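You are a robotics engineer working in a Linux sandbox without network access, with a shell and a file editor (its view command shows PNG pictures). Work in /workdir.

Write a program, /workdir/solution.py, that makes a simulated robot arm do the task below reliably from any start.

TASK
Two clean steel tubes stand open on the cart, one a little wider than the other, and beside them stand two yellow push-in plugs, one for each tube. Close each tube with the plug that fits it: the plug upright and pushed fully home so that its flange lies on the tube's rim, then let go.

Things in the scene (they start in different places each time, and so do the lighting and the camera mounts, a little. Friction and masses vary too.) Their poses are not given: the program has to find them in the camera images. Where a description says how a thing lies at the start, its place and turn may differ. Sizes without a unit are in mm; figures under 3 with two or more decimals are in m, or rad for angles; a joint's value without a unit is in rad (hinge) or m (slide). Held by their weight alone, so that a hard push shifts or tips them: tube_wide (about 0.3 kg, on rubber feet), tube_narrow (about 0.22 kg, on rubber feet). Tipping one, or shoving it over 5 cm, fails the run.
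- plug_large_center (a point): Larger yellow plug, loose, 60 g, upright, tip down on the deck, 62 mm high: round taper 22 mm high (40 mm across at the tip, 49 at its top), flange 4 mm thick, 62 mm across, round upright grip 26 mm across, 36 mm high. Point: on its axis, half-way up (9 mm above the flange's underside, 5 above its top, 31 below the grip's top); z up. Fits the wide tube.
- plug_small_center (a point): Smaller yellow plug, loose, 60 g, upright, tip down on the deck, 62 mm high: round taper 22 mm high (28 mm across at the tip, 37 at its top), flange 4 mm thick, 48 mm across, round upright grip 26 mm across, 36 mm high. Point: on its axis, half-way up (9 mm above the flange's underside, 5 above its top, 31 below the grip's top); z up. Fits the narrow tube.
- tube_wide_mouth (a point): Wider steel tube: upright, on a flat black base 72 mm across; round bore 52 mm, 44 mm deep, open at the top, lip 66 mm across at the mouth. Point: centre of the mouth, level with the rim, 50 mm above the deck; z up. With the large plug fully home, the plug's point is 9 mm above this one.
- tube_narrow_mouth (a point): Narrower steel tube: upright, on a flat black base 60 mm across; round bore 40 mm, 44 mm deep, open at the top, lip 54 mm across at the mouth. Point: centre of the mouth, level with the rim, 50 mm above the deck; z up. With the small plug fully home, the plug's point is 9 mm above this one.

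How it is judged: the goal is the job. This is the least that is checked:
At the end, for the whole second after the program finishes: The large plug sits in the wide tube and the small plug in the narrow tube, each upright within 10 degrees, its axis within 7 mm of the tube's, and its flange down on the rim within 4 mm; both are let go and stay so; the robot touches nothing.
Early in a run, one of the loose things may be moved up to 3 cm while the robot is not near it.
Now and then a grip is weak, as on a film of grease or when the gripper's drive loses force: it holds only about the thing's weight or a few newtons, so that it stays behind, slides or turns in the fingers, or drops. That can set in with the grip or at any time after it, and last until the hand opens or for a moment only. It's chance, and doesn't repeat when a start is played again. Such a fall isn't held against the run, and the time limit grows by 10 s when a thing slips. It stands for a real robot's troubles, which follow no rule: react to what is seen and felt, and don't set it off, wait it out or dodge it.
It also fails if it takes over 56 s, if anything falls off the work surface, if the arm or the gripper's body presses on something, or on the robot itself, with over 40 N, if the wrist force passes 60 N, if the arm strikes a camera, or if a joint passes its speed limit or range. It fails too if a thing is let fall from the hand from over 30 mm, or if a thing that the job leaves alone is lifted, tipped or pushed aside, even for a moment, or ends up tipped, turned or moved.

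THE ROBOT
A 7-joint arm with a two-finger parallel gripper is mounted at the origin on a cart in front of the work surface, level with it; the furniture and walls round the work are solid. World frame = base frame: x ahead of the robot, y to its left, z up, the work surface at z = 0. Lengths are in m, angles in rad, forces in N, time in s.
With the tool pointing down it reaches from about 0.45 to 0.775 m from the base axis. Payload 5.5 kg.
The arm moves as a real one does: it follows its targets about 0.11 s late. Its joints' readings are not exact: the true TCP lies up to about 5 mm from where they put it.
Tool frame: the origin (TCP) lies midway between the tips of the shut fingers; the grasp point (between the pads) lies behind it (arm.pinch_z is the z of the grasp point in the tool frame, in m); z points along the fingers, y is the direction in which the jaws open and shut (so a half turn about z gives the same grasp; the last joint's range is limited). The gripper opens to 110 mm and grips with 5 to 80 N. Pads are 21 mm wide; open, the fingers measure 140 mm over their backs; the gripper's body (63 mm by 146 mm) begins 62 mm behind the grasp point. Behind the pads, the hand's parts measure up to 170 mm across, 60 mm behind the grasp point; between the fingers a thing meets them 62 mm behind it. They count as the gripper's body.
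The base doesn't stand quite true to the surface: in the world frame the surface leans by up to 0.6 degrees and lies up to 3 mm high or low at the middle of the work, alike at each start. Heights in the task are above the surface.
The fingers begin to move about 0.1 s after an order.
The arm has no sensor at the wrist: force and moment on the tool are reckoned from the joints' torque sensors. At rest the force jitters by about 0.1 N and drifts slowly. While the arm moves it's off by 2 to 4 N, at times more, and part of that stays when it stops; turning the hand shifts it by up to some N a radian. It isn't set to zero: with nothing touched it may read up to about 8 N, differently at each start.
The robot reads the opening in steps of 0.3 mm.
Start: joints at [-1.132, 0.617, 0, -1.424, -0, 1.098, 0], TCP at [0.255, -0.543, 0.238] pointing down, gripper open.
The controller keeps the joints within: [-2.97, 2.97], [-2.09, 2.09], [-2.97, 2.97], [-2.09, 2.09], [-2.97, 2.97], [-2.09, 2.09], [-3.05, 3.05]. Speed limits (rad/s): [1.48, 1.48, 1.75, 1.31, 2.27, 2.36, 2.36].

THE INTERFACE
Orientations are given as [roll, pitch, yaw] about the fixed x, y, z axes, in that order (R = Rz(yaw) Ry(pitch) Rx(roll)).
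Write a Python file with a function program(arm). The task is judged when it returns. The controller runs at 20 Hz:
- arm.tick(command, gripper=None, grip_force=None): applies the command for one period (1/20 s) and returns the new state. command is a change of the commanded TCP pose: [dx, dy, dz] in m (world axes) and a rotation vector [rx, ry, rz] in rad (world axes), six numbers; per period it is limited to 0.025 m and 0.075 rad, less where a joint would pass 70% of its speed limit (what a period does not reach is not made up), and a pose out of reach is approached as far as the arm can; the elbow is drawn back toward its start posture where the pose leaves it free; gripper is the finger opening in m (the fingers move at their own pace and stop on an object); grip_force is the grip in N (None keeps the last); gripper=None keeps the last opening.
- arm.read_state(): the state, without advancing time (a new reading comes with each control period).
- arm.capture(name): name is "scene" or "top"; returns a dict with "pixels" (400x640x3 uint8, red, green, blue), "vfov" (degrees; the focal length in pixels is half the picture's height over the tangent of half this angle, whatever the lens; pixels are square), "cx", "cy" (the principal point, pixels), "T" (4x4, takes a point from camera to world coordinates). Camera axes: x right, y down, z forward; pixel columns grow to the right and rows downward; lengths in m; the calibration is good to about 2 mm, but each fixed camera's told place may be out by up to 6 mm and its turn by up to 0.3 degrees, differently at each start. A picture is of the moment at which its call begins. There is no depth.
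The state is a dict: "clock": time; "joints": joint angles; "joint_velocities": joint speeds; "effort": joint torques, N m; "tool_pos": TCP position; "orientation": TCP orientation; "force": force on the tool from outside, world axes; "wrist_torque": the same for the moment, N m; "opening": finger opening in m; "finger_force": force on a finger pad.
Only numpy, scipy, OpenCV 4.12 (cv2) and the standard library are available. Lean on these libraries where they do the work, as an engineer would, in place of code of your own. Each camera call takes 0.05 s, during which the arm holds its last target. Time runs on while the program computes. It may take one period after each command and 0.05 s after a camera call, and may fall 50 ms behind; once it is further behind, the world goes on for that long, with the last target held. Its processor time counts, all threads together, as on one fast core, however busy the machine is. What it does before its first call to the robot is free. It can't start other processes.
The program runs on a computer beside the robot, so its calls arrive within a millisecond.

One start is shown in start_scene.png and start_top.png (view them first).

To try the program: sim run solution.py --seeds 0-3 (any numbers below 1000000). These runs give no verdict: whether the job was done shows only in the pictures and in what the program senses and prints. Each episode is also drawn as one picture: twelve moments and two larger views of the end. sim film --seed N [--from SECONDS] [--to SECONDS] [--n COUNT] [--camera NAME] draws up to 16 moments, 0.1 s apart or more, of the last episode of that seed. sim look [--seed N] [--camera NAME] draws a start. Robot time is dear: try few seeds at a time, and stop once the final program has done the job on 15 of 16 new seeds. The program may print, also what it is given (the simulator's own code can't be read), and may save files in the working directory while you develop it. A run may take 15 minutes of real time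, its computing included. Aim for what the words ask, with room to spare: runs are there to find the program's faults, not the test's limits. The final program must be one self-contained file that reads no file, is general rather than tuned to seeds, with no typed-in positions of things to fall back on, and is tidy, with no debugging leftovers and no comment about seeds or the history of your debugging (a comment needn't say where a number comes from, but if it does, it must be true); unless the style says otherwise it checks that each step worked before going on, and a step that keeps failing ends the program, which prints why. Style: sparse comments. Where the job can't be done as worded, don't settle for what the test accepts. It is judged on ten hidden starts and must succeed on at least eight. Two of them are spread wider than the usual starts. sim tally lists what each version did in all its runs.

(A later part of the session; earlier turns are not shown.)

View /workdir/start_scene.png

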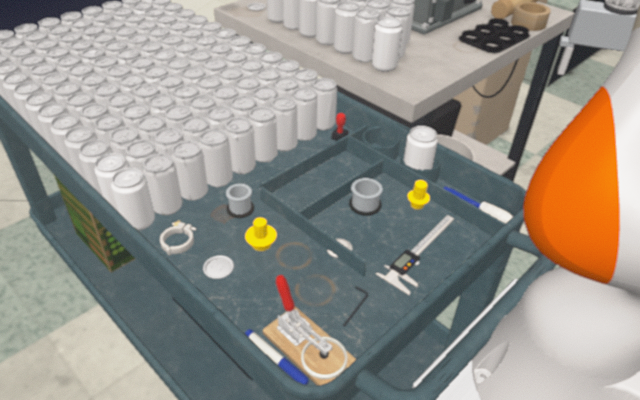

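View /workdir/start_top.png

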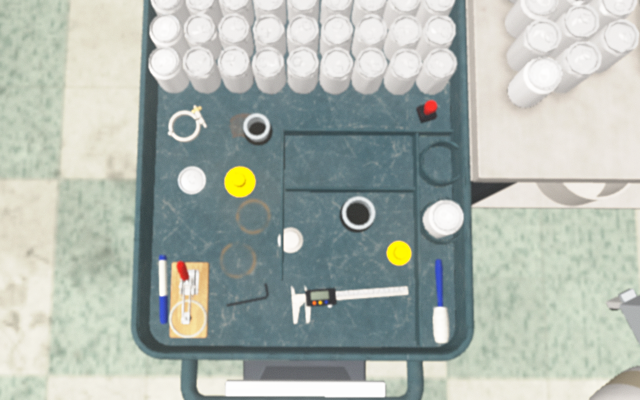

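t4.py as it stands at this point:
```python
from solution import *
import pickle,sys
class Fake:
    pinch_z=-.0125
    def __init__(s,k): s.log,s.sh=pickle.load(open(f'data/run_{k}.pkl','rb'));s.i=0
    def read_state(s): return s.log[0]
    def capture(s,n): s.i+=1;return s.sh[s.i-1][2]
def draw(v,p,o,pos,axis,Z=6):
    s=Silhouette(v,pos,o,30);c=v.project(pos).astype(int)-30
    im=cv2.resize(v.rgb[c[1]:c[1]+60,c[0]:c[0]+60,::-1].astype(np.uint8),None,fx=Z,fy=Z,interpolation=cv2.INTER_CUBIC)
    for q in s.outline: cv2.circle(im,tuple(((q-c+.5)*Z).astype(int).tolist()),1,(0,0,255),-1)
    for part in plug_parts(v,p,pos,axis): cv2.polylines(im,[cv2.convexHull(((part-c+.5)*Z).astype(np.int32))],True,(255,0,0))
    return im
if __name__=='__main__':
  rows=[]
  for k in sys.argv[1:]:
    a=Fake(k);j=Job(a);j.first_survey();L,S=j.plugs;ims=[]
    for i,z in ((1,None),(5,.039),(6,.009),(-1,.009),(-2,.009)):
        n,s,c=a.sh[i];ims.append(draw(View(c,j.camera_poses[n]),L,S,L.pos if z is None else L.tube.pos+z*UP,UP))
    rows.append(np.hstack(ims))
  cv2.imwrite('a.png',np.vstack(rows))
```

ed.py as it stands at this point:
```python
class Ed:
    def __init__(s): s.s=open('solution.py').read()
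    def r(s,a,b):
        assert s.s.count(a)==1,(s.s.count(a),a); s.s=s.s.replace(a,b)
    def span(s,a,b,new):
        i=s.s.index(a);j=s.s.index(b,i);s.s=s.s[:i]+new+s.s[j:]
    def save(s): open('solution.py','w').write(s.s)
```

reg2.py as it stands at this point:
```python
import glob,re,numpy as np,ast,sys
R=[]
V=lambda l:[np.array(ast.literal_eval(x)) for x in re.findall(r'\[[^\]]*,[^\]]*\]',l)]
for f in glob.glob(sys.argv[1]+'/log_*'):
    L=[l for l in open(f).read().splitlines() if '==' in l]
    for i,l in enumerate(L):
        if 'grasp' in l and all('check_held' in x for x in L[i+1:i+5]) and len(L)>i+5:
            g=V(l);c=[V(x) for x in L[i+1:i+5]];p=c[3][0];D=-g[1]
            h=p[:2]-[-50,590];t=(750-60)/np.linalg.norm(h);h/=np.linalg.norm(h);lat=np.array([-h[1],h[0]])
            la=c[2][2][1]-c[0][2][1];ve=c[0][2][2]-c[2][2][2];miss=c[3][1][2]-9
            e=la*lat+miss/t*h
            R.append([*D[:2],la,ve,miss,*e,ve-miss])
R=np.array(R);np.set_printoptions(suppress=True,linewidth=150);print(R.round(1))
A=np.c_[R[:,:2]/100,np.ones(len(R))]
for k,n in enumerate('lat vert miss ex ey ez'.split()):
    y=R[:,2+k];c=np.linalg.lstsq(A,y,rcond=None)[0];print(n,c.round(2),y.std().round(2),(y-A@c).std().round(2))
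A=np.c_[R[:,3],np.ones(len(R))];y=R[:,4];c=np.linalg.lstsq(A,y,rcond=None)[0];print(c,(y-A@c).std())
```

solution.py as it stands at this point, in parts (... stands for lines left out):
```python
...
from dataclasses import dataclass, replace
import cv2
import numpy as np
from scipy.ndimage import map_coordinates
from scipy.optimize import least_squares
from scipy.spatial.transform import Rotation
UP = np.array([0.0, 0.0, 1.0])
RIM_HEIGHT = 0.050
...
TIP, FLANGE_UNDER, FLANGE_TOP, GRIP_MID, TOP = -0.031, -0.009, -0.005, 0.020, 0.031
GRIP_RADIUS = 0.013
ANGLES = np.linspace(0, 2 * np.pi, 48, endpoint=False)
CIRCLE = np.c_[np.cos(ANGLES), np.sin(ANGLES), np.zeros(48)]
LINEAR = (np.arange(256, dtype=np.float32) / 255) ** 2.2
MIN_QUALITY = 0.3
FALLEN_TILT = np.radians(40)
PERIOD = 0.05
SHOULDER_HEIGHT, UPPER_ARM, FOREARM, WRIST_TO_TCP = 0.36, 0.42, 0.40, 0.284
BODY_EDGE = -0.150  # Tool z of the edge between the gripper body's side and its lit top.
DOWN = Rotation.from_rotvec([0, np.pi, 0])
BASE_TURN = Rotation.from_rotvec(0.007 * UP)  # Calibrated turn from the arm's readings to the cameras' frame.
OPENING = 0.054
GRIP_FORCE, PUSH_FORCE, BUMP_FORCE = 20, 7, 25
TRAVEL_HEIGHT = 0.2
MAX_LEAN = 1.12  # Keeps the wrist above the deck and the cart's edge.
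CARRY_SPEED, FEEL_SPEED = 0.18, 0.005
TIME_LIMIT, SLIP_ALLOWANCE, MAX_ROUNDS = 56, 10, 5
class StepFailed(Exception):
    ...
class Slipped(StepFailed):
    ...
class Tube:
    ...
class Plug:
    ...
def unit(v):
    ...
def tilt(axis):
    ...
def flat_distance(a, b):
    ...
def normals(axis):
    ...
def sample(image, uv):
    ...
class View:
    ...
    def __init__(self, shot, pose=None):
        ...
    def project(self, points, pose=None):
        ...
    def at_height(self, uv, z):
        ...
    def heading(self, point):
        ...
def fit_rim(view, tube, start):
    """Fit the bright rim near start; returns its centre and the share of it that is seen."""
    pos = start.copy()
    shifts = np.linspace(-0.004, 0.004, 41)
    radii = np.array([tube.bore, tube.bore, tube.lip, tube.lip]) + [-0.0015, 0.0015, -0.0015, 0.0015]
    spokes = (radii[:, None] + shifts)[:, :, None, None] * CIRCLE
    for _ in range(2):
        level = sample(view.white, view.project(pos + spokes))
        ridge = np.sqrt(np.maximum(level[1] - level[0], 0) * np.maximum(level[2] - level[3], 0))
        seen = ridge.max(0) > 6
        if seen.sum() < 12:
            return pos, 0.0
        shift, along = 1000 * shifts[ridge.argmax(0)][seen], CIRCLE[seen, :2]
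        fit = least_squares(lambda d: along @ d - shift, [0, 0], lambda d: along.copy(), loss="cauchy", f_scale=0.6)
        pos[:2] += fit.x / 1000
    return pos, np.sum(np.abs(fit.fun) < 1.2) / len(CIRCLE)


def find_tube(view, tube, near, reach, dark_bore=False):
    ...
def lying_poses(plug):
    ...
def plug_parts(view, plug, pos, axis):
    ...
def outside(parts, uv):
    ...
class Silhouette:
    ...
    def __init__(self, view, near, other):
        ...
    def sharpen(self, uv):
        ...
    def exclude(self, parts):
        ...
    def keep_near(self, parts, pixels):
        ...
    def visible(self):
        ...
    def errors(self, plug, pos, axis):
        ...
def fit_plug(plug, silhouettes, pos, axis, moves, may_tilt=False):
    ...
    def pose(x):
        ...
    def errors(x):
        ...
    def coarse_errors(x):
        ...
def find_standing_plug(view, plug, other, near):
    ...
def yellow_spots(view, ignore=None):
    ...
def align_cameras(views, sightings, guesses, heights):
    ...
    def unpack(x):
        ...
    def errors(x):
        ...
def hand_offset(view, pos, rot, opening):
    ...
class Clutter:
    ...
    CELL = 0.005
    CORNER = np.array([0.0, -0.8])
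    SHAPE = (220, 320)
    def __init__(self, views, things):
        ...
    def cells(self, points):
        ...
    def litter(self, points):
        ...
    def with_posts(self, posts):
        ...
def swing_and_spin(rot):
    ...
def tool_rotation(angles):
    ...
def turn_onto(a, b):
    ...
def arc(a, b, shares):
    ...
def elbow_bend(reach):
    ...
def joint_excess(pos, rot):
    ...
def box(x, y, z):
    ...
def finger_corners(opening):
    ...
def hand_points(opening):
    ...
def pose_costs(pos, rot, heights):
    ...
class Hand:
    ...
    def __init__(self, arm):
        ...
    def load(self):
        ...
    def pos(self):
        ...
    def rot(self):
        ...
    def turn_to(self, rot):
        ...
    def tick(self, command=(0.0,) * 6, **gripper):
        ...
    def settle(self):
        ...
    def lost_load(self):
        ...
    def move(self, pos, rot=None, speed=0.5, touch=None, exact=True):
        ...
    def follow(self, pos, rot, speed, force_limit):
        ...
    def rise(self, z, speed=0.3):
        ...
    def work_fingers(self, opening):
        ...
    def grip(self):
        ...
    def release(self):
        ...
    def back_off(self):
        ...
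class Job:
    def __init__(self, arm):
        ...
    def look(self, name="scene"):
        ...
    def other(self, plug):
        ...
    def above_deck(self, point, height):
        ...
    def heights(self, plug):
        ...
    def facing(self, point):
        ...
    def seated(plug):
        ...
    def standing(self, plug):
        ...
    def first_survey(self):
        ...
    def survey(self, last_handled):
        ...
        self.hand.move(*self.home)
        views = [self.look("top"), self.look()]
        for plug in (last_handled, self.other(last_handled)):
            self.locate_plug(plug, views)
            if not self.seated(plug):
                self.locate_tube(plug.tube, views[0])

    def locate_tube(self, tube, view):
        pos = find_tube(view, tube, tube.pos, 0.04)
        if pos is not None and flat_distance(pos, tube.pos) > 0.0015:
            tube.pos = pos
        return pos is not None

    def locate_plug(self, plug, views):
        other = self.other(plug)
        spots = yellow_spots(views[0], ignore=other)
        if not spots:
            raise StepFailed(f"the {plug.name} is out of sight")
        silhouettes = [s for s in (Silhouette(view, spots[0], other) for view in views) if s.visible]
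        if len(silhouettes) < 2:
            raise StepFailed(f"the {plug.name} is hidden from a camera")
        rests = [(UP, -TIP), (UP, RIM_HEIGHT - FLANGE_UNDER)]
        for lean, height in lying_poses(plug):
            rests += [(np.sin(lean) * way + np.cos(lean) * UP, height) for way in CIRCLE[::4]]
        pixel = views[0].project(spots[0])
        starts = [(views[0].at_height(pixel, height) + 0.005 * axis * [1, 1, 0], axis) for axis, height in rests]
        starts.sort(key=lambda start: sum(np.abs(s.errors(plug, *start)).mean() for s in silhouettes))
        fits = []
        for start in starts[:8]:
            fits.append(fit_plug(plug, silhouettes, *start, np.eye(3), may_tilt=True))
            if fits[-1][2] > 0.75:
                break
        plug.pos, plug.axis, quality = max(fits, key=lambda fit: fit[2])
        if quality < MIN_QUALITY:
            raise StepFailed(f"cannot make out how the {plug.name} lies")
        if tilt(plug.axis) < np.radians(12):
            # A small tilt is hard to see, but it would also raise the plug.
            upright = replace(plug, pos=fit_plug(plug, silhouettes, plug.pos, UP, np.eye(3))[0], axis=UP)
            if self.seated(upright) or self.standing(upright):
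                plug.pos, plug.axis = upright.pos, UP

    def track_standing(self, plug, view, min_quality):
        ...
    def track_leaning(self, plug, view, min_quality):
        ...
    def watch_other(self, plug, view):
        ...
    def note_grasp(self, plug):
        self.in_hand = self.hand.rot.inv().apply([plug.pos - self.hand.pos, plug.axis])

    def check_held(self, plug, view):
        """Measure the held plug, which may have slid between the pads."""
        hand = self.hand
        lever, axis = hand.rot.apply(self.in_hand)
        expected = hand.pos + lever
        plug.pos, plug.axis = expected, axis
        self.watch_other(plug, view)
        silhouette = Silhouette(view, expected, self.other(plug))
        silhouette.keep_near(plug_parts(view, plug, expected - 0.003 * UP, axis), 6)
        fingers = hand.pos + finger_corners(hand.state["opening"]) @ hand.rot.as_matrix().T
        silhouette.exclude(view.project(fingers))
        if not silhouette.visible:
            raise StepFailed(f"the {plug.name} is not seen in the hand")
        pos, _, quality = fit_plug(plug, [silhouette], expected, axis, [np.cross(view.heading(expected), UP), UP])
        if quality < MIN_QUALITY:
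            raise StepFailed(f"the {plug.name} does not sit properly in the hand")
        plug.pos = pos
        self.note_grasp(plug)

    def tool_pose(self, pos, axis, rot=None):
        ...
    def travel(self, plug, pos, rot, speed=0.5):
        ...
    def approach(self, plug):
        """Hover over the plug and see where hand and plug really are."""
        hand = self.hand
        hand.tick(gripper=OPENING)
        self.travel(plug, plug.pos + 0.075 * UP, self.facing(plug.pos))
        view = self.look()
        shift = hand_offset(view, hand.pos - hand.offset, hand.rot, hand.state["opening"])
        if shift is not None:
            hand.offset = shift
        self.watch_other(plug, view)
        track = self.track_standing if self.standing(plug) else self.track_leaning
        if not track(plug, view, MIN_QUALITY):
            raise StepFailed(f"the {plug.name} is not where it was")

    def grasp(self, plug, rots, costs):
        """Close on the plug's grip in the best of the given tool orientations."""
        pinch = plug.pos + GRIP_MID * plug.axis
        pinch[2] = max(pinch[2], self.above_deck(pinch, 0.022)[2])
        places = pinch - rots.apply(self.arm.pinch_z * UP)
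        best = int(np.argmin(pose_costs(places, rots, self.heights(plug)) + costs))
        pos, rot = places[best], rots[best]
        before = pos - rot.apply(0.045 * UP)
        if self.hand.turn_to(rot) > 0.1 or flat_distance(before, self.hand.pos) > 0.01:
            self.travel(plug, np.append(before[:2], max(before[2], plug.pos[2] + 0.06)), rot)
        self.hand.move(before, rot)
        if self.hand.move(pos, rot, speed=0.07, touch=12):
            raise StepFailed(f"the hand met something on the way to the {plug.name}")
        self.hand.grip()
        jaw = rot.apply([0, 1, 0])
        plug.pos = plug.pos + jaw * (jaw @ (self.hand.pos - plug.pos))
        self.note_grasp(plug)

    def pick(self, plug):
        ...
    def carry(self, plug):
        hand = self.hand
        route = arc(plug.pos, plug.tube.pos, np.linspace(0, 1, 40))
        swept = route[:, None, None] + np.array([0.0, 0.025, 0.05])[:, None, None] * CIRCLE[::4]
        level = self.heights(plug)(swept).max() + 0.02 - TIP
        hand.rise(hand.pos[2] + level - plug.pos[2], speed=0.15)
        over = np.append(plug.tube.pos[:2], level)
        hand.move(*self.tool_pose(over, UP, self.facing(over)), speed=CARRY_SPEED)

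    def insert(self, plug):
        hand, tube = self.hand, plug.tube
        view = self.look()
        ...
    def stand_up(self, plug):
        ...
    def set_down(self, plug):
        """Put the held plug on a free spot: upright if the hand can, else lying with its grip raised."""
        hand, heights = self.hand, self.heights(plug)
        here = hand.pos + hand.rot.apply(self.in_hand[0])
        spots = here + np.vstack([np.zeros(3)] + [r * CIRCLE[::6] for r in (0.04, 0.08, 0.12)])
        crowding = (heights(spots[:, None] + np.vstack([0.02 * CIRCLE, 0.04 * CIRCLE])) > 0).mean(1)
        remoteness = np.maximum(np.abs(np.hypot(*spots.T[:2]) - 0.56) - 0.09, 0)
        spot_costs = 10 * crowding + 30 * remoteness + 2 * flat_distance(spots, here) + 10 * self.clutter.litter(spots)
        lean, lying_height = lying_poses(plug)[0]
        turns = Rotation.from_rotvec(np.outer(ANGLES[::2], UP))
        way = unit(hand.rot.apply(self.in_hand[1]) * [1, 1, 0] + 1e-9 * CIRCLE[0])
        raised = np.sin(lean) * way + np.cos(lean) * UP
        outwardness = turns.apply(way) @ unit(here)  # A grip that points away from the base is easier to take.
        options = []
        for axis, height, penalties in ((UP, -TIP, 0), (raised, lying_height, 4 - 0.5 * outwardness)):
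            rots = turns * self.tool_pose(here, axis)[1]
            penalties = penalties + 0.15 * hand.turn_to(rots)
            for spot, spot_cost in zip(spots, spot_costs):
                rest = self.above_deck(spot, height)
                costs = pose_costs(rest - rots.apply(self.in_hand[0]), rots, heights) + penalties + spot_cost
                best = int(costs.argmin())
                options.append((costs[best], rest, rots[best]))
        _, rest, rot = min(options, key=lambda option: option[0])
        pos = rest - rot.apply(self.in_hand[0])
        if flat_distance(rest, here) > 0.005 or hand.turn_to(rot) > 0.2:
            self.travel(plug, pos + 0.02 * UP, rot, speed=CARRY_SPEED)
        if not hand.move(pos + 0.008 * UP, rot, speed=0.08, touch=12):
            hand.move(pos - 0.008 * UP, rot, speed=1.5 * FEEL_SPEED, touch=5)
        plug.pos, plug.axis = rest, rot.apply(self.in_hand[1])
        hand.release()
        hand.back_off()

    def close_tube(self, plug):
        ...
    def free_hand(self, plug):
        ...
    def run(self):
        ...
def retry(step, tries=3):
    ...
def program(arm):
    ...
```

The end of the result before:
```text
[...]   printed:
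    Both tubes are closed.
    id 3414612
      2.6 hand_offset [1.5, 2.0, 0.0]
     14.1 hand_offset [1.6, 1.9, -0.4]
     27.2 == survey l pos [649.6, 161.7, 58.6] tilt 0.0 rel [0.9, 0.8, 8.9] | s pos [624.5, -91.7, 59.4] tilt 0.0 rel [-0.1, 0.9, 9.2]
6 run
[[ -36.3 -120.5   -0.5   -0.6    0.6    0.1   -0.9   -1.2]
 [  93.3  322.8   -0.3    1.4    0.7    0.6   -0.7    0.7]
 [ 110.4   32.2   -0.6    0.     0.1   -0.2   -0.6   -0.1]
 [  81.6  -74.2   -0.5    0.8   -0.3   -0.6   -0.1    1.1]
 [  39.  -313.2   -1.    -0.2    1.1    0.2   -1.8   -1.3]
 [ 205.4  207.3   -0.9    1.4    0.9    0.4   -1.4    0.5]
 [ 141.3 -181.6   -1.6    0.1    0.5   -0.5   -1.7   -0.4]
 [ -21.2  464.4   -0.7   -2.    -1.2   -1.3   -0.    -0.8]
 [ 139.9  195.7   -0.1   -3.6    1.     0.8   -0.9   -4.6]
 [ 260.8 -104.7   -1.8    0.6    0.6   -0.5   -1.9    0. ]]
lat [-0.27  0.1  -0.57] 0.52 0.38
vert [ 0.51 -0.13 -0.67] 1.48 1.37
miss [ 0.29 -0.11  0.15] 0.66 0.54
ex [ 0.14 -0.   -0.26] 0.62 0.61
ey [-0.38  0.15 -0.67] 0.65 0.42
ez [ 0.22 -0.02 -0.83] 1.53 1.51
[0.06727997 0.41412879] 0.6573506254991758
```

```bash
cd /workdir; cut -c1-170 data/log_3172244.txt; grep == data/log_3245655.txt | cut -c1-170; python3 -c "
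from t4 import *
a=Fake('3172244')
for s in a.log[-28:]: print('%.2f'%s['clock'],(s['tool_pos']*1e3).round(1),swing_and_spin(Rotation.from_euler('xyz',s['orientation'])).round(2),s['force'].round(),s['wrist_torque'].round(1))
j=Job(a);j.first_survey()
v=View(a.sh[0][2],j.camera_poses['top']);uv=v.project(np.dstack([j.clutter.xy,np.zeros(j.clutter.SHAPE)])).astype(np.float32)
im=cv2.remap(a.sh[0][2]['pixels'][:,:,::-1].copy(),uv,None,1);h=j.clutter.height
im[h>0]=cv2.applyColorMap((h*1600).astype(np.uint8),2)[h>0];cv2.imwrite('a.png',cv2.resize(im[40:180,65:255][::-1,::-1],None,fx=4,fy=4))
"; cp $(ls -t pics/film_*_16.png|head -1) b.png
```

View /workdir/b.png

View /workdir/a.png

```text
  0.0 fit_plug l d [-0.7, -0.6, 0.0] tilt 0.0 q 1.00
  0.0 find_tube ([631.4, -116.7, 50.0], ([108.0, -129.1, 0.0], 1.0))
  0.0 fit_plug s d [0.1, -0.7, 0.0] tilt 0.0 q 0.81
  0.0 find_tube ([647.3, 13.8, 50.0], ([123.9, 1.5, 0.0], 1.0))
  0.0 fit_plug l d [-0.8, -0.8, 0.0] tilt 0.0 q 0.77
  0.0 fit_plug s d [-3.6, 3.1, 0.0] tilt 0.0 q 0.47
  0.0 fit_plug l d [-0.8, -0.8, 0.0] tilt 0.0 q 0.77
  0.0 find_tube ([627.8, -98.0, 50.0], ([-3.6, 18.7, 0.0], 0.58))
  0.0 fit_plug s d [-3.6, 3.1, 0.0] tilt 0.0 q 0.47
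  0.0 find_tube ([642.8, 30.5, 50.0], ([-4.4, 16.7, 0.0], 0.77))
  0.0 == first_survey l pos [528.6, 145.3, 30.5] tilt 0.0 rel [-105.3, 256.7, -18.1] | s pos [562.0, 47.1, 30.1] tilt 0.0 rel [-87.3, 28.0, -18.8]
  2.7 hand_offset [-1.7, -1.8, -0.4]
  2.7 fit_plug s d [-2.9, 2.5, 0.0] tilt 0.0 q 0.60
  2.7 fit_plug l d [-1.6, -0.2, 0.0] tilt 0.0 q 1.00
  2.7 == approach l pos [528.3, 145.5, 30.5] tilt 0.0 rel [-105.6, 256.9, -18.1]
  4.0 == grasp l pos [528.3, 145.5, 30.5] tilt 0.0 rel [-105.6, 256.9, -18.1]
  0.0 == first_survey l pos [446.9, -165.4, 31.2] tilt 0.0 rel [-140.2, -195.5, -18.1] | s pos [415.4, 90.3, 30.9] tilt 0.0 rel [-261.1, 104.6, -17.9]
  2.0 == approach l pos [447.1, -165.6, 31.2] tilt 0.0 rel [-139.9, -195.7, -18.1]
  4.1 == grasp l pos [447.1, -165.6, 31.2] tilt 0.0 rel [-139.9, -195.7, -18.1]
  4.6 == check_held l pos [448.5, -164.7, 45.7] tilt 0.0 rel [-138.6, -194.8, -3.5] inhand [0.0, 1.6, 6.9] F [-3.  -0.4 -0.7]
  7.2 == check_held l pos [586.7, 29.8, 96.8] tilt 0.0 rel [-0.3, -0.3, 47.6] inhand [0.0, 1.2, 10.3] F [-0.3 -1.   1.2]
  7.8 == check_held l pos [576.6, 6.9, 88.0] tilt 0.0 rel [0.2, 0.3, 38.8] inhand [0.0, 1.5, 10.5] F [-1.4  0.8  1.3]
 11.5 == check_held l pos [576.6, 6.8, 59.2] tilt 0.0 rel [0.3, 0.2, 10.0] inhand [0.0, 1.8, 11.0] F [-2.6  0.3  7.2]
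 12.5 == insert l pos [576.6, 6.8, 58.2] tilt 0.0 rel [0.3, 0.2, 9.0]
 13.6 == approach s pos [415.7, 90.3, 30.9] tilt 0.0 rel [-260.8, 104.7, -17.9]
 15.5 == grasp s pos [415.7, 90.3, 30.9] tilt 0.0 rel [-260.8, 104.7, -17.9]
 16.1 == check_held s pos [415.8, 90.4, 45.7] tilt 0.0 rel [-260.7, 104.8, -3.2] inhand [-0.0, 0.1, 6.7] F [-1.1 -0.5 -0.7]
 19.5 == check_held s pos [674.7, -16.3, 201.9] tilt 0.0 rel [-1.7, -2.0, 153.0] inhand [-0.0, -2.4, 5.8] F [-2.7  1.3  0.6]
 21.1 == check_held s pos [676.9, -13.8, 87.6] tilt 0.0 rel [0.5, 0.5, 38.7] inhand [-0.0, -1.7, 6.1] F [-2.  -2.1  0.6]
 24.9 == check_held s pos [677.2, -13.8, 58.4] tilt 0.0 rel [0.7, 0.6, 9.6] inhand [-0.0, -1.0, 6.7] F [-3.1 -0.4  8.3]
 25.9 == insert s pos [677.2, -13.8, 57.9] tilt 0.0 rel [0.7, 0.6, 9.0]
 29.0 == survey l pos [577.1, 6.4, 58.7] tilt 0.0 rel [0.8, -0.2, 9.4] | s pos [677.1, -14.0, 58.0] tilt 0.0 rel [0.6, 0.4, 9.1]
2.63 [529.5 141.5 170. ] [ 0.    0.   -0.64] [1. 0. 0.] [ 0.  -0.4 -0. ]
2.68 [529.5 141.5 170. ] [ 0.    0.   -0.64] [2. 0. 0.] [ 0.  -0.4 -0.1]
2.78 [529.5 141.5 170. ] [ 0.   -0.   -0.64] [ 1. -0.  1.] [-0.  -0.4 -0.1]
2.83 [529.6 141.6 169.1] [ 0.   -0.   -0.64] [ 1. -0.  3.] [ 0.  -0.4 -0. ]
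2.88 [529.7 141.7 166.4] [ 0.   -0.   -0.64] [2. 1. 2.] [ 0.2 -0.5  0. ]
2.93 [529.9 141.8 161.4] [ 0.   -0.   -0.64] [2. 1. 4.] [ 0.3 -0.7  0.1]
2.98 [530.1 141.9 154.2] [ 0.   -0.   -0.64] [3. 2. 4.] [ 0.4 -0.9  0.2]
3.03 [530.3 142.2 144.5] [ 0.   -0.   -0.64] [4. 2. 4.] [ 0.4 -1.   0.1]
3.08 [530.6 142.5 132.6] [ 0.   -0.   -0.64] [4. 1. 3.] [ 0.3 -1.1  0.1]
3.13 [530.7 142.8 120. ] [ 0.   -0.   -0.64] [3. 1. 0.] [ 0.2 -0.9  0. ]
3.18 [530.7 143.  108.5] [ 0.    0.   -0.64] [ 3. -1. -0.] [-0.2 -0.8 -0.2]
3.23 [530.7 143.2  99. ] [-0.    0.   -0.64] [ 3. -0. -1.] [-0.  -0.7 -0.1]
3.28 [530.7 143.4  91.9] [-0.    0.   -0.64] [ 3. -0. -1.] [-0.  -1.  -0.2]
3.33 [530.8 143.5  87.1] [-0.    0.   -0.64] [ 3.  1. -2.] [ 0.1 -0.8 -0. ]
3.38 [530.8 143.5  84.7] [-0.    0.   -0.64] [ 3.  1. -0.] [ 0.2 -0.8 -0. ]
3.43 [530.9 143.6  83.8] [-0.    0.   -0.64] [3. 1. 1.] [ 0.2 -0.8  0. ]
3.48 [530.9 143.6  83.5] [-0.    0.   -0.64] [3. 1. 1.] [ 0.2 -0.8 -0. ]
3.53 [531.  143.6  83.4] [-0.    0.   -0.64] [3. 1. 1.] [ 0.2 -0.8 -0. ]
3.58 [531.  143.6  83.3] [-0.    0.   -0.64] [3. 1. 2.] [ 0.2 -0.8  0. ]
3.63 [531.1 143.6  82.7] [ 0.   -0.   -0.64] [3. 1. 3.] [ 0.2 -0.8  0. ]
3.68 [531.2 143.6  80.8] [ 0.   -0.   -0.64] [3. 0. 2.] [ 0.1 -0.8 -0. ]
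3.73 [531.2 143.6  77.9] [ 0.   -0.   -0.64] [ 4. -0.  2.] [-0.  -1.1 -0.1]
3.78 [531.1 143.6  74.6] [ 0.   -0.   -0.64] [ 4. -0.  3.] [ 0.  -1.2 -0.1]
3.83 [531.1 143.6  71.2] [ 0.   -0.   -0.64] [ 3. -1.  3.] [-0.1 -1.1 -0.2]
3.88 [531.1 143.6  67.8] [ 0.   -0.   -0.64] [ 3. -0.  3.] [ 0.1 -1.1 -0.1]
3.93 [531.1 143.6  64.3] [ 0.   -0.   -0.64] [ 3. -0.  2.] [-0.  -1.  -0.2]
3.98 [531.1 143.6  60.8] [ 0.   -0.   -0.64] [3. 0. 2.] [ 0.1 -1.  -0.1]
4.03 [531.4 143.7  57.6] [ 0.   -0.   -0.64] [ 1. -2. 79.] [ 1.9 -1.5  0. ]
```

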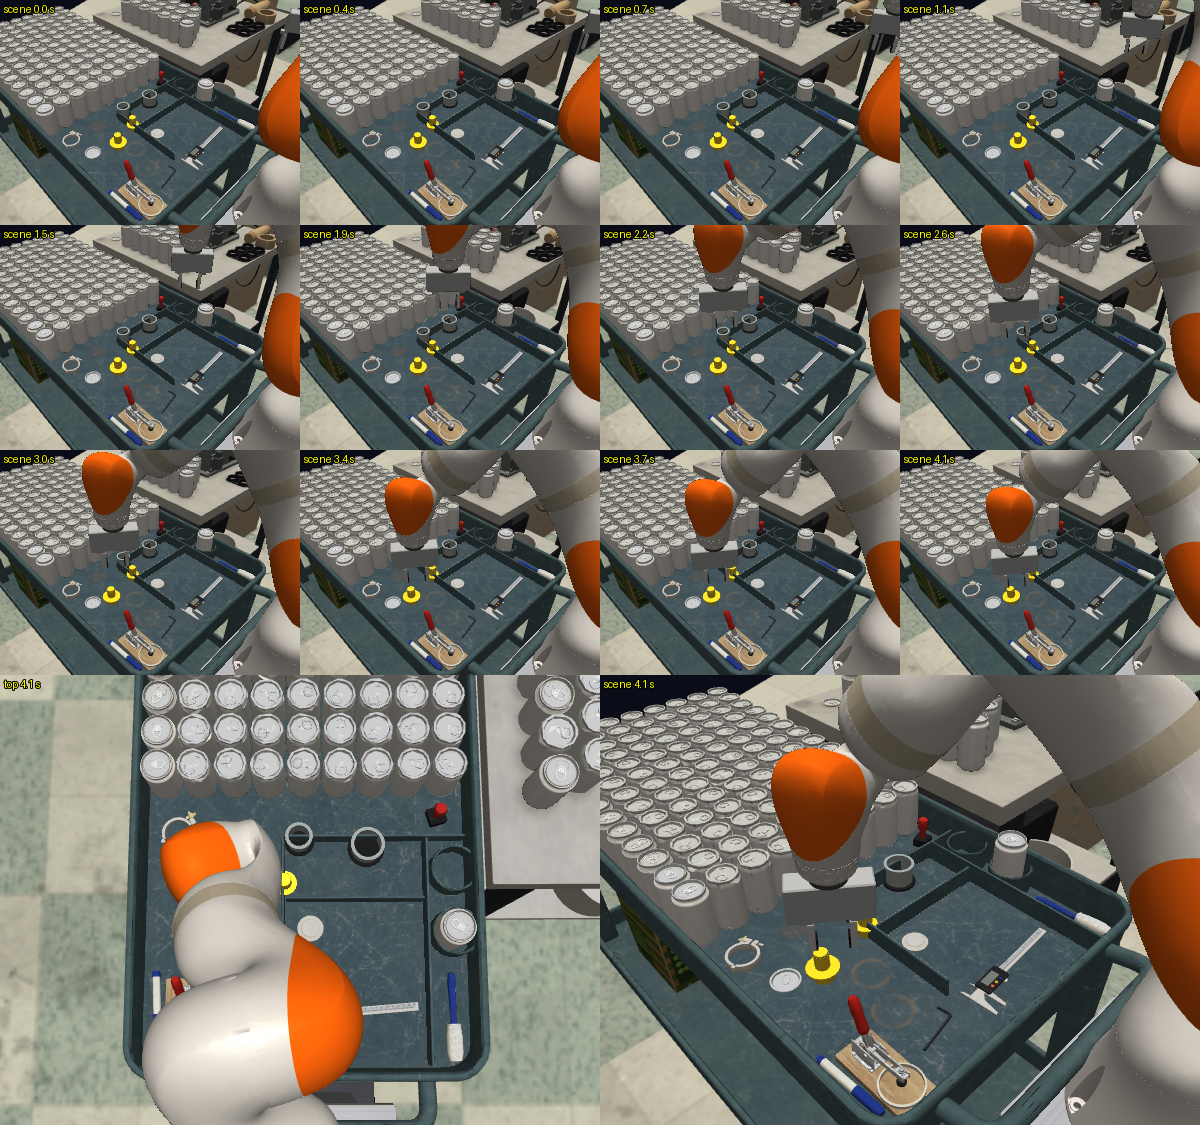

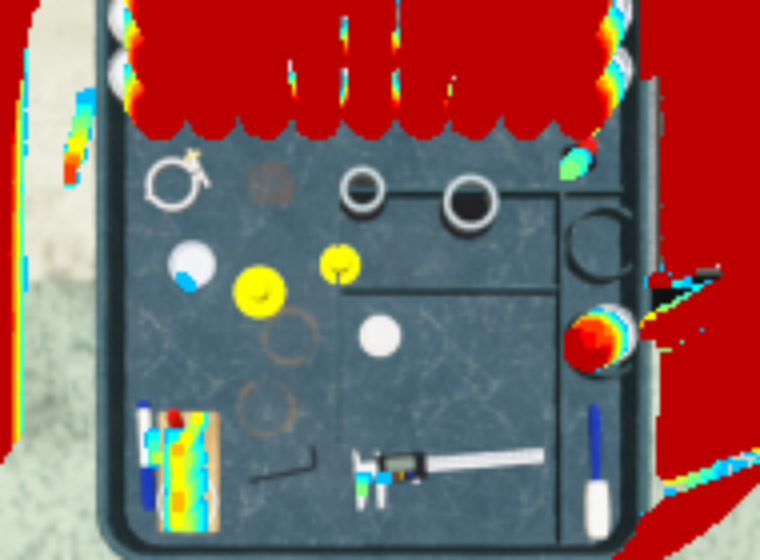

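```bash
cd /workdir; python3 -c "
from t4 import *
ims=[]
for k in ['3172244','3245655']:
  a=Fake(k);j=Job(a);j.first_survey();n,s,c=a.sh[2];v=View(c,j.camera_poses[n]);j.hand.state=s;h=j.hand
  print([p.pos for p in j.plugs],v.pose[:3,3]-c['T'][:3,3])
  c=v.project(h.pos).astype(int)-[70,100];Z=5
  im=cv2.resize(v.rgb[c[1]:c[1]+190,c[0]:c[0]+140,::-1].astype(np.uint8),None,fx=Z,fy=Z,interpolation=cv2.INTER_CUBIC)
  for q in v.project(np.vstack([h.pos+h.rot.apply(hand_points(s['opening'])[:24+108]),j.plugs[0].pos+.031*UP])): cv2.circle(im,tuple(((q-c+.5)*Z).astype(int).tolist()),2,(0,0,255),-1)
  ims.append(im)
cv2.imwrite('a.png',np.hstack(ims))
"
```

View /workdir/a.png

```text
[array([0.52856734, 0.14530414, 0.0304856 ]), array([0.56198557, 0.04705178, 0.03013755])] [-0.00106306 -0.00225029  0.00339025]
[array([ 0.4468636 , -0.1654312 ,  0.03115719]), array([0.41536601, 0.09029738, 0.03093803])] [0.00079061 0.00134524 0.00275308]
```

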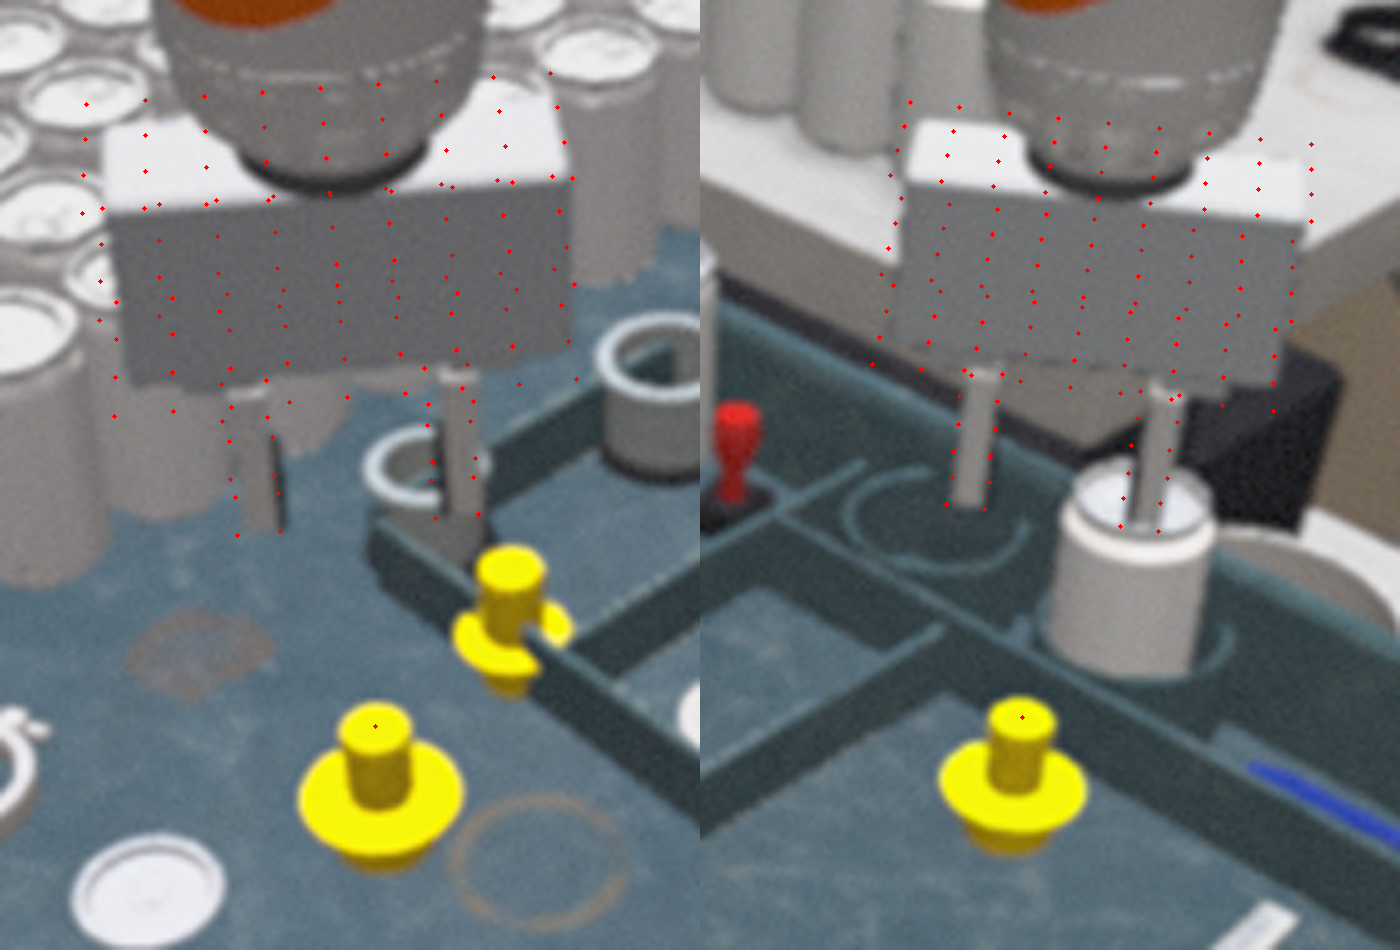

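```bash
cd /workdir; python3 - <<'E'
from ed import *
e=Ed()
e.r('''            hand.offset = shift
        self.watch_other(plug, view)
''','''            hand.offset = shift
        self.track(plug, view)

    def track(self, plug, view):
        self.watch_other(plug, view)
''')
e.span("    def grasp(self","        if self.hand.move(pos, rot, speed=0.07",'''    def line_up(self, plug, rots, costs):
        """Stop just short of the plug in the best of the tool orientations; returns the grasp pose."""
        for _ in range(3):
            aimed_at = plug.pos
            pinch = plug.pos + GRIP_MID * plug.axis
            pinch[2] = max(pinch[2], self.above_deck(pinch, 0.022)[2])
            places = pinch - rots.apply(self.arm.pinch_z * UP)
            best = int(np.argmin(pose_costs(places, rots, self.heights(plug)) + costs))
            pos, rot = places[best], rots[best]
            before = pos - rot.apply(0.038 * UP)
            if self.hand.turn_to(rot) > 0.1 or flat_distance(before, self.hand.pos) > 0.01:
                self.travel(plug, np.append(before[:2], max(before[2], plug.pos[2] + 0.06)), rot)
            self.hand.move(before, rot)
            self.track(plug, self.look())
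            if flat_distance(plug.pos, aimed_at) < 0.003:
                plug.pos = aimed_at
                return pos, rot
        raise StepFailed(f"the {plug.name} keeps moving")

    def grasp(self, plug, rots, costs):
        pos, rot = self.line_up(plug, rots, costs)
''')
e.r("[0.0, 0.025, 0.05]","[0.0, 0.018, 0.035]")
e.r('''self.facing(over)), speed=CARRY_SPEED)
''','''self.facing(over)), speed=CARRY_SPEED)
        hover = plug.tube.pos + (0.02 - TIP) * UP
        if level > hover[2] + 0.015:
            hand.move(*self.tool_pose(hover, UP), speed=CARRY_SPEED)
''')
e.r('''        if level > hover[2] + 0.015:
''','''        if level > hover[2] + 0.015:
            self.check_held(plug, self.look())
''')
e.save()
E
rm data/log_*; cat solution.py dbg_tail.py > dev.py; sim run dev.py --seeds 16| grep -v drawn;  sim run dev.py --seeds 18-23 | grep -v drawn; python3 reg2.py data | head -15; grep -h -o 'q .*' data/log_* | sort | head -5 | xargs
```

```text
seed 16: ran (30.56 s, 0.16 s of it while the program computed)
  peaks (forces smoothed over 0.04 s; joint_speed as a share of its limit): {'wrist_N': 13.47, 'joint_speed': 0.53}
  printed:
    Both tubes are closed.
    id 3172244
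      2.7 hand_offset [-1.7, -1.8, -0.4]
     16.5 hand_offset [-1.2, -1.0, -0.4]
     29.2 == survey l pos [635.4, -110.8, 57.5] tilt 0.0 rel [1.5, 0.7, 9.0] | s pos [650.1, 19.2, 57.8] tilt 0.0 rel [0.8, 0.2, 8.9]
1 run
seed 18: ran (27.32 s, 0.12 s of it while the program computed)
  peaks (forces smoothed over 0.04 s; joint_speed as a share of its limit): {'wrist_N': 13.32, 'joint_speed': 0.66}
  printed:
    Both tubes are closed.
    id 3154856
      2.2 hand_offset [-0.1, 1.6, -2.2]
     13.1 hand_offset [0.5, 0.9, -0.4]
     25.9 == survey l pos [580.4, 30.0, 58.4] tilt 0.0 rel [2.2, -1.0, 8.6] | s pos [577.9, 168.3, 58.4] tilt 0.0 rel [1.9, -0.9, 8.2]
seed 19: ran (28.82 s, 0.12 s of it while the program computed)
  peaks (forces smoothed over 0.04 s; joint_speed as a share of its limit): {'wrist_N': 14.74, 'joint_speed': 0.56}
  printed:
    Both tubes are closed.
    id 3260196
      2.2 hand_offset [1.6, 2.8, -1.7]
     14.1 hand_offset [1.8, 3.1, -0.7]
     27.4 == survey l pos [603.9, -60.5, 60.0] tilt 0.0 rel [-0.5, 1.8, 10.1] | s pos [605.2, 60.4, 58.0] tilt 0.0 rel [0.4, 0.4, 8.4]
seed 20: ran (32.37 s, 0.12 s of it while the program computed)
  peaks (forces smoothed over 0.04 s; joint_speed as a share of its limit): {'wrist_N': 13.48, 'joint_speed': 0.7}
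  printed:
    Both tubes are closed.
    id 3510100
      2.4 hand_offset [-1.9, -4.5, 2.9]
     15.7 hand_offset [-3.1, -4.4, 3.5]
     31.0 == survey l pos [586.6, -225.4, 59.3] tilt 0.0 rel [1.8, -1.1, 9.2] | s pos [513.0, 177.1, 58.6] tilt 0.0 rel [-0.2, 0.4, 8.8]
seed 21: ran (28.58 s, 0.13 s of it while the program computed)
  peaks (forces smoothed over 0.04 s; joint_speed as a share of its limit): {'wrist_N': 12.62, 'joint_speed': 0.66}
  printed:
    Both tubes are closed.
    id 3446410
      2.6 hand_offset [2.8, 0.2, 2.8]
     13.9 hand_offset [3.1, 0.9, 1.6]
     27.2 == survey l pos [608.6, 61.9, 59.4] tilt 0.0 rel [1.0, 0.5, 9.3] | s pos [664.1, -96.2, 59.2] tilt 0.0 rel [1.0, -0.2, 9.2]
seed 22: ran (29.92 s, 0.12 s of it while the program computed)
  peaks (forces smoothed over 0.04 s; joint_speed as a share of its limit): {'wrist_N': 11.29, 'joint_speed': 0.7}
  printed:
    Both tubes are closed.
    id 3472134
      2.2 hand_offset [-3.2, -2.4, -0.4]
     13.7 hand_offset [-2.7, -2.3, -0.4]
     28.5 == survey l pos [646.2, 11.7, 58.2] tilt 0.0 rel [0.5, 0.5, 9.4] | s pos [625.0, 104.1, 57.5] tilt 0.0 rel [0.8, -0.2, 8.8]
seed 23: ran (29.32 s, 0.12 s of it while the program computed)
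  peaks (forces smoothed over 0.04 s; joint_speed as a share of its limit): {'wrist_N': 12.78, 'joint_speed': 0.7}
  printed:
    Both tubes are closed.
    id 3290510
      2.2 hand_offset [-2.8, -2.9, 0.4]
     13.9 hand_offset [-1.6, -2.6, 0.8]
     27.9 == survey l pos [668.9, 40.9, 57.7] tilt 0.0 rel [2.2, -0.4, 8.3] | s pos [657.8, -95.7, 58.4] tilt 0.0 rel [0.8, 0.0, 9.2]
6 run
[[ 111.9  141.3   -1.2    0.4    0.7   -0.    -1.5   -0.3]
 [ 220.5 -141.1   -2.    -0.6    0.5   -0.9   -1.9   -1.1]
 [ 104.7 -286.3   -1.3   -1.4    0.5   -0.4   -1.4   -1.9]
 [  87.   -28.    -1.6    1.1    0.6   -0.4   -1.7    0.5]
 [  83.4  -44.    -0.9    1.     0.5   -0.1   -1.1    0.5]
 [ 185.5    2.6   -1.     0.6    0.9    0.2   -1.6   -0.3]
 [ 136.8  -22.2   -0.2   -0.4   -0.4   -0.5    0.2    0. ]
 [ 165.3 -106.6   -0.8    0.6    0.    -0.5   -0.6    0.6]
 [ 120.1   96.8   -0.3    0.7    0.5    0.3   -0.6    0.2]
 [ 131.3   83.1   -1.     1.6    0.8    0.2   -1.4    0.8]
 [   6.8  116.7   -0.4    0.2    1.7    1.3   -1.7   -1.5]
 [ 114.5   74.8   -1.     0.4    1.3    0.6   -1.6   -0.9]
 [ 182.7 -290.2   -1.5    1.3    1.5    0.2   -2.7   -0.2]
 [  80.9  363.5   -0.5    0.4   -0.6   -0.8   -0.     1. ]]
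lat [-0.28  0.12 -0.63] 0.5 0.4
q 0.35 q 0.41 q 0.47 q 0.47 q 0.49
```

```bash
cd /workdir; grep -A1 -E 'q 0\.[0-4]' data/log_* | cut -c1-150; echo; grep -h find_tube data/log_* old/log_* | grep -oE '[0-9.]+\)\)$|None' | sort | head -12 | xargs; grep -h '^  0.0 fit_plug' data/log_* old/log_* | grep -o 'q .*' | sort | head -12 | xargs
```

```text
data/log_3172244.txt:  0.0 fit_plug s d [-3.6, 3.1, 0.0] tilt 0.0 q 0.47
data/log_3172244.txt-  0.0 fit_plug l d [-0.8, -0.8, 0.0] tilt 0.0 q 0.77
--
data/log_3172244.txt:  0.0 fit_plug s d [-3.6, 3.1, 0.0] tilt 0.0 q 0.47
data/log_3172244.txt-  0.0 find_tube ([642.8, 30.5, 50.0], ([-4.4, 16.7, 0.0], 0.77))
--
data/log_3172244.txt:  3.7 fit_plug s d [-6.0, 2.5, 0.0] tilt 0.0 q 0.35
data/log_3172244.txt-  3.7 fit_plug l d [-2.2, 0.8, 0.0] tilt 0.0 q 1.00
data/log_3172244.txt:  4.8 fit_plug s d [-3.6, 2.9, 0.0] tilt 0.0 q 0.49
data/log_3172244.txt-  4.8 fit_plug l d [-2.2, 0.9, 0.0] tilt 0.0 q 1.00
--
data/log_3172244.txt:  6.6 fit_plug s d [-5.5, 4.8, 0.0] tilt 0.0 q 0.41
data/log_3172244.txt-  6.6 fit_plug l d [0.2, 0.3, 0.9] tilt 0.0 q 0.84

0.58)) 0.62)) 0.67)) 0.69)) 0.71)) 0.71)) 0.73)) 0.73)) 0.75)) 0.75)) 0.75)) 0.75))
q 0.47 q 0.47 q 0.53 q 0.53 q 0.53 q 0.53 q 0.55 q 0.57 q 0.57 q 0.60 q 0.60 q 0.61
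```

```bash
cd /workdir; python3 - <<'E'
from ed import *
e=Ed()
e.r("np.abs(fit.fun) < 1.2","np.abs(fit.fun) < 1.5")
e.span("    def locate_tube","    def locate_plug",'''    def locate_tube(self, tube, view):
        """Follow a tube that may have been moved; returns whether it was seen."""
        pos = find_tube(view, tube, tube.pos, 0.04)
        if pos is None:
            pos, share = fit_rim(view, tube, tube.pos)
            return share > 0.3 and flat_distance(pos, tube.pos) < 0.002
        if flat_distance(pos, tube.pos) > 0.0015:
            tube.pos = pos
        return True

''')
e.span("        over = np.append(plug.tube.pos[:2], level)","        hover =",'''        seat = plug.tube.pos - FLANGE_UNDER * UP
        spins = np.radians(np.arange(-45, 46, 15))
        rots = Rotation.from_rotvec(np.outer(spins, UP)) * self.tool_pose(seat, UP, self.facing(seat))[1]
        costs = pose_costs(seat - rots.apply(self.in_hand[0]), rots, heights) + np.abs(spins)
        hand.move(*self.tool_pose(np.append(seat[:2], level), UP, rots[int(costs.argmin())]), speed=CARRY_SPEED)
''')
e.r('''        hand = self.hand
        route = arc(plug.pos''','''        hand, heights = self.hand, self.heights(plug)
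        route = arc(plug.pos''')
e.r("self.heights(plug)(swept)","heights(swept)")
e.save()
E
for s in $(seq 500 539); do sim look --seed $s --camera top >/dev/null; done
cat > t7.py <<'E'
from t4 import *
c=Fake('3172244').sh[0][2];ims=[]
for s in range(500,540):
    c=dict(c,pixels=cv2.imread(f'pics/look_{s}.png')[:,:,::-1].copy());top=View(c);j=Job(Fake('3172244'))
    sp=[p for p in yellow_spots(top) if 0.35 < np.hypot(*p[:2]) < 0.85];o=[len(sp)]
    for p,q in zip(j.plugs,sp):p.pos,p.axis=q,UP
    im=c['pixels'][:,:,::-1].copy()
    for p,col in zip(j.plugs,[(0,0,255),(255,0,0)]):
        p.pos,q=find_standing_plug(top,p,j.other(p),p.pos);t=find_tube(top,p.tube,top.at_height(top.centre,.05),.36,True)
        o+=[q,0 if t is None else fit_rim(top,p.tube,t)[1]]
        if t is not None:o+=[np.percentile(sample(top.white, top.project(t - 0.02 * UP + 0.4 * p.tube.bore * CIRCLE)),30)/np.median(sample(top.white, top.project(t + (p.tube.lip + 0.015) * CIRCLE)))]
        for x in (p.pos,t):
            if x is not None:cv2.circle(im,tuple(top.project(x).astype(int).tolist()),7,col,-1)
    print(s,np.round(o,2));ims.append(cv2.resize(im[80:300,130:490],(225,138),interpolation=cv2.INTER_AREA))
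cv2.imwrite('a.png',np.vstack([np.hstack(ims[i:i+8]) for i in range(0,40,8)]))
E
python3 t7.py
```

View /workdir/a.png

```text
[ WARN:0@0.419] global loadsave.cpp:275 findDecoder imread_('pics/look_500.png'): can't open/read file: check file path/integrity
Traceback (most recent call last):
  File "/workdir/t7.py", line 4, in <module>
    c=dict(c,pixels=cv2.imread(f'pics/look_{s}.png')[:,:,::-1].copy());top=View(c);j=Job(Fake('3172244'))
                    ~~~~~~~~~~~~~~~~~~~~~~~~~~~~~~~~^^^^^^^^^^
TypeError: 'NoneType' object is not subscriptable
```

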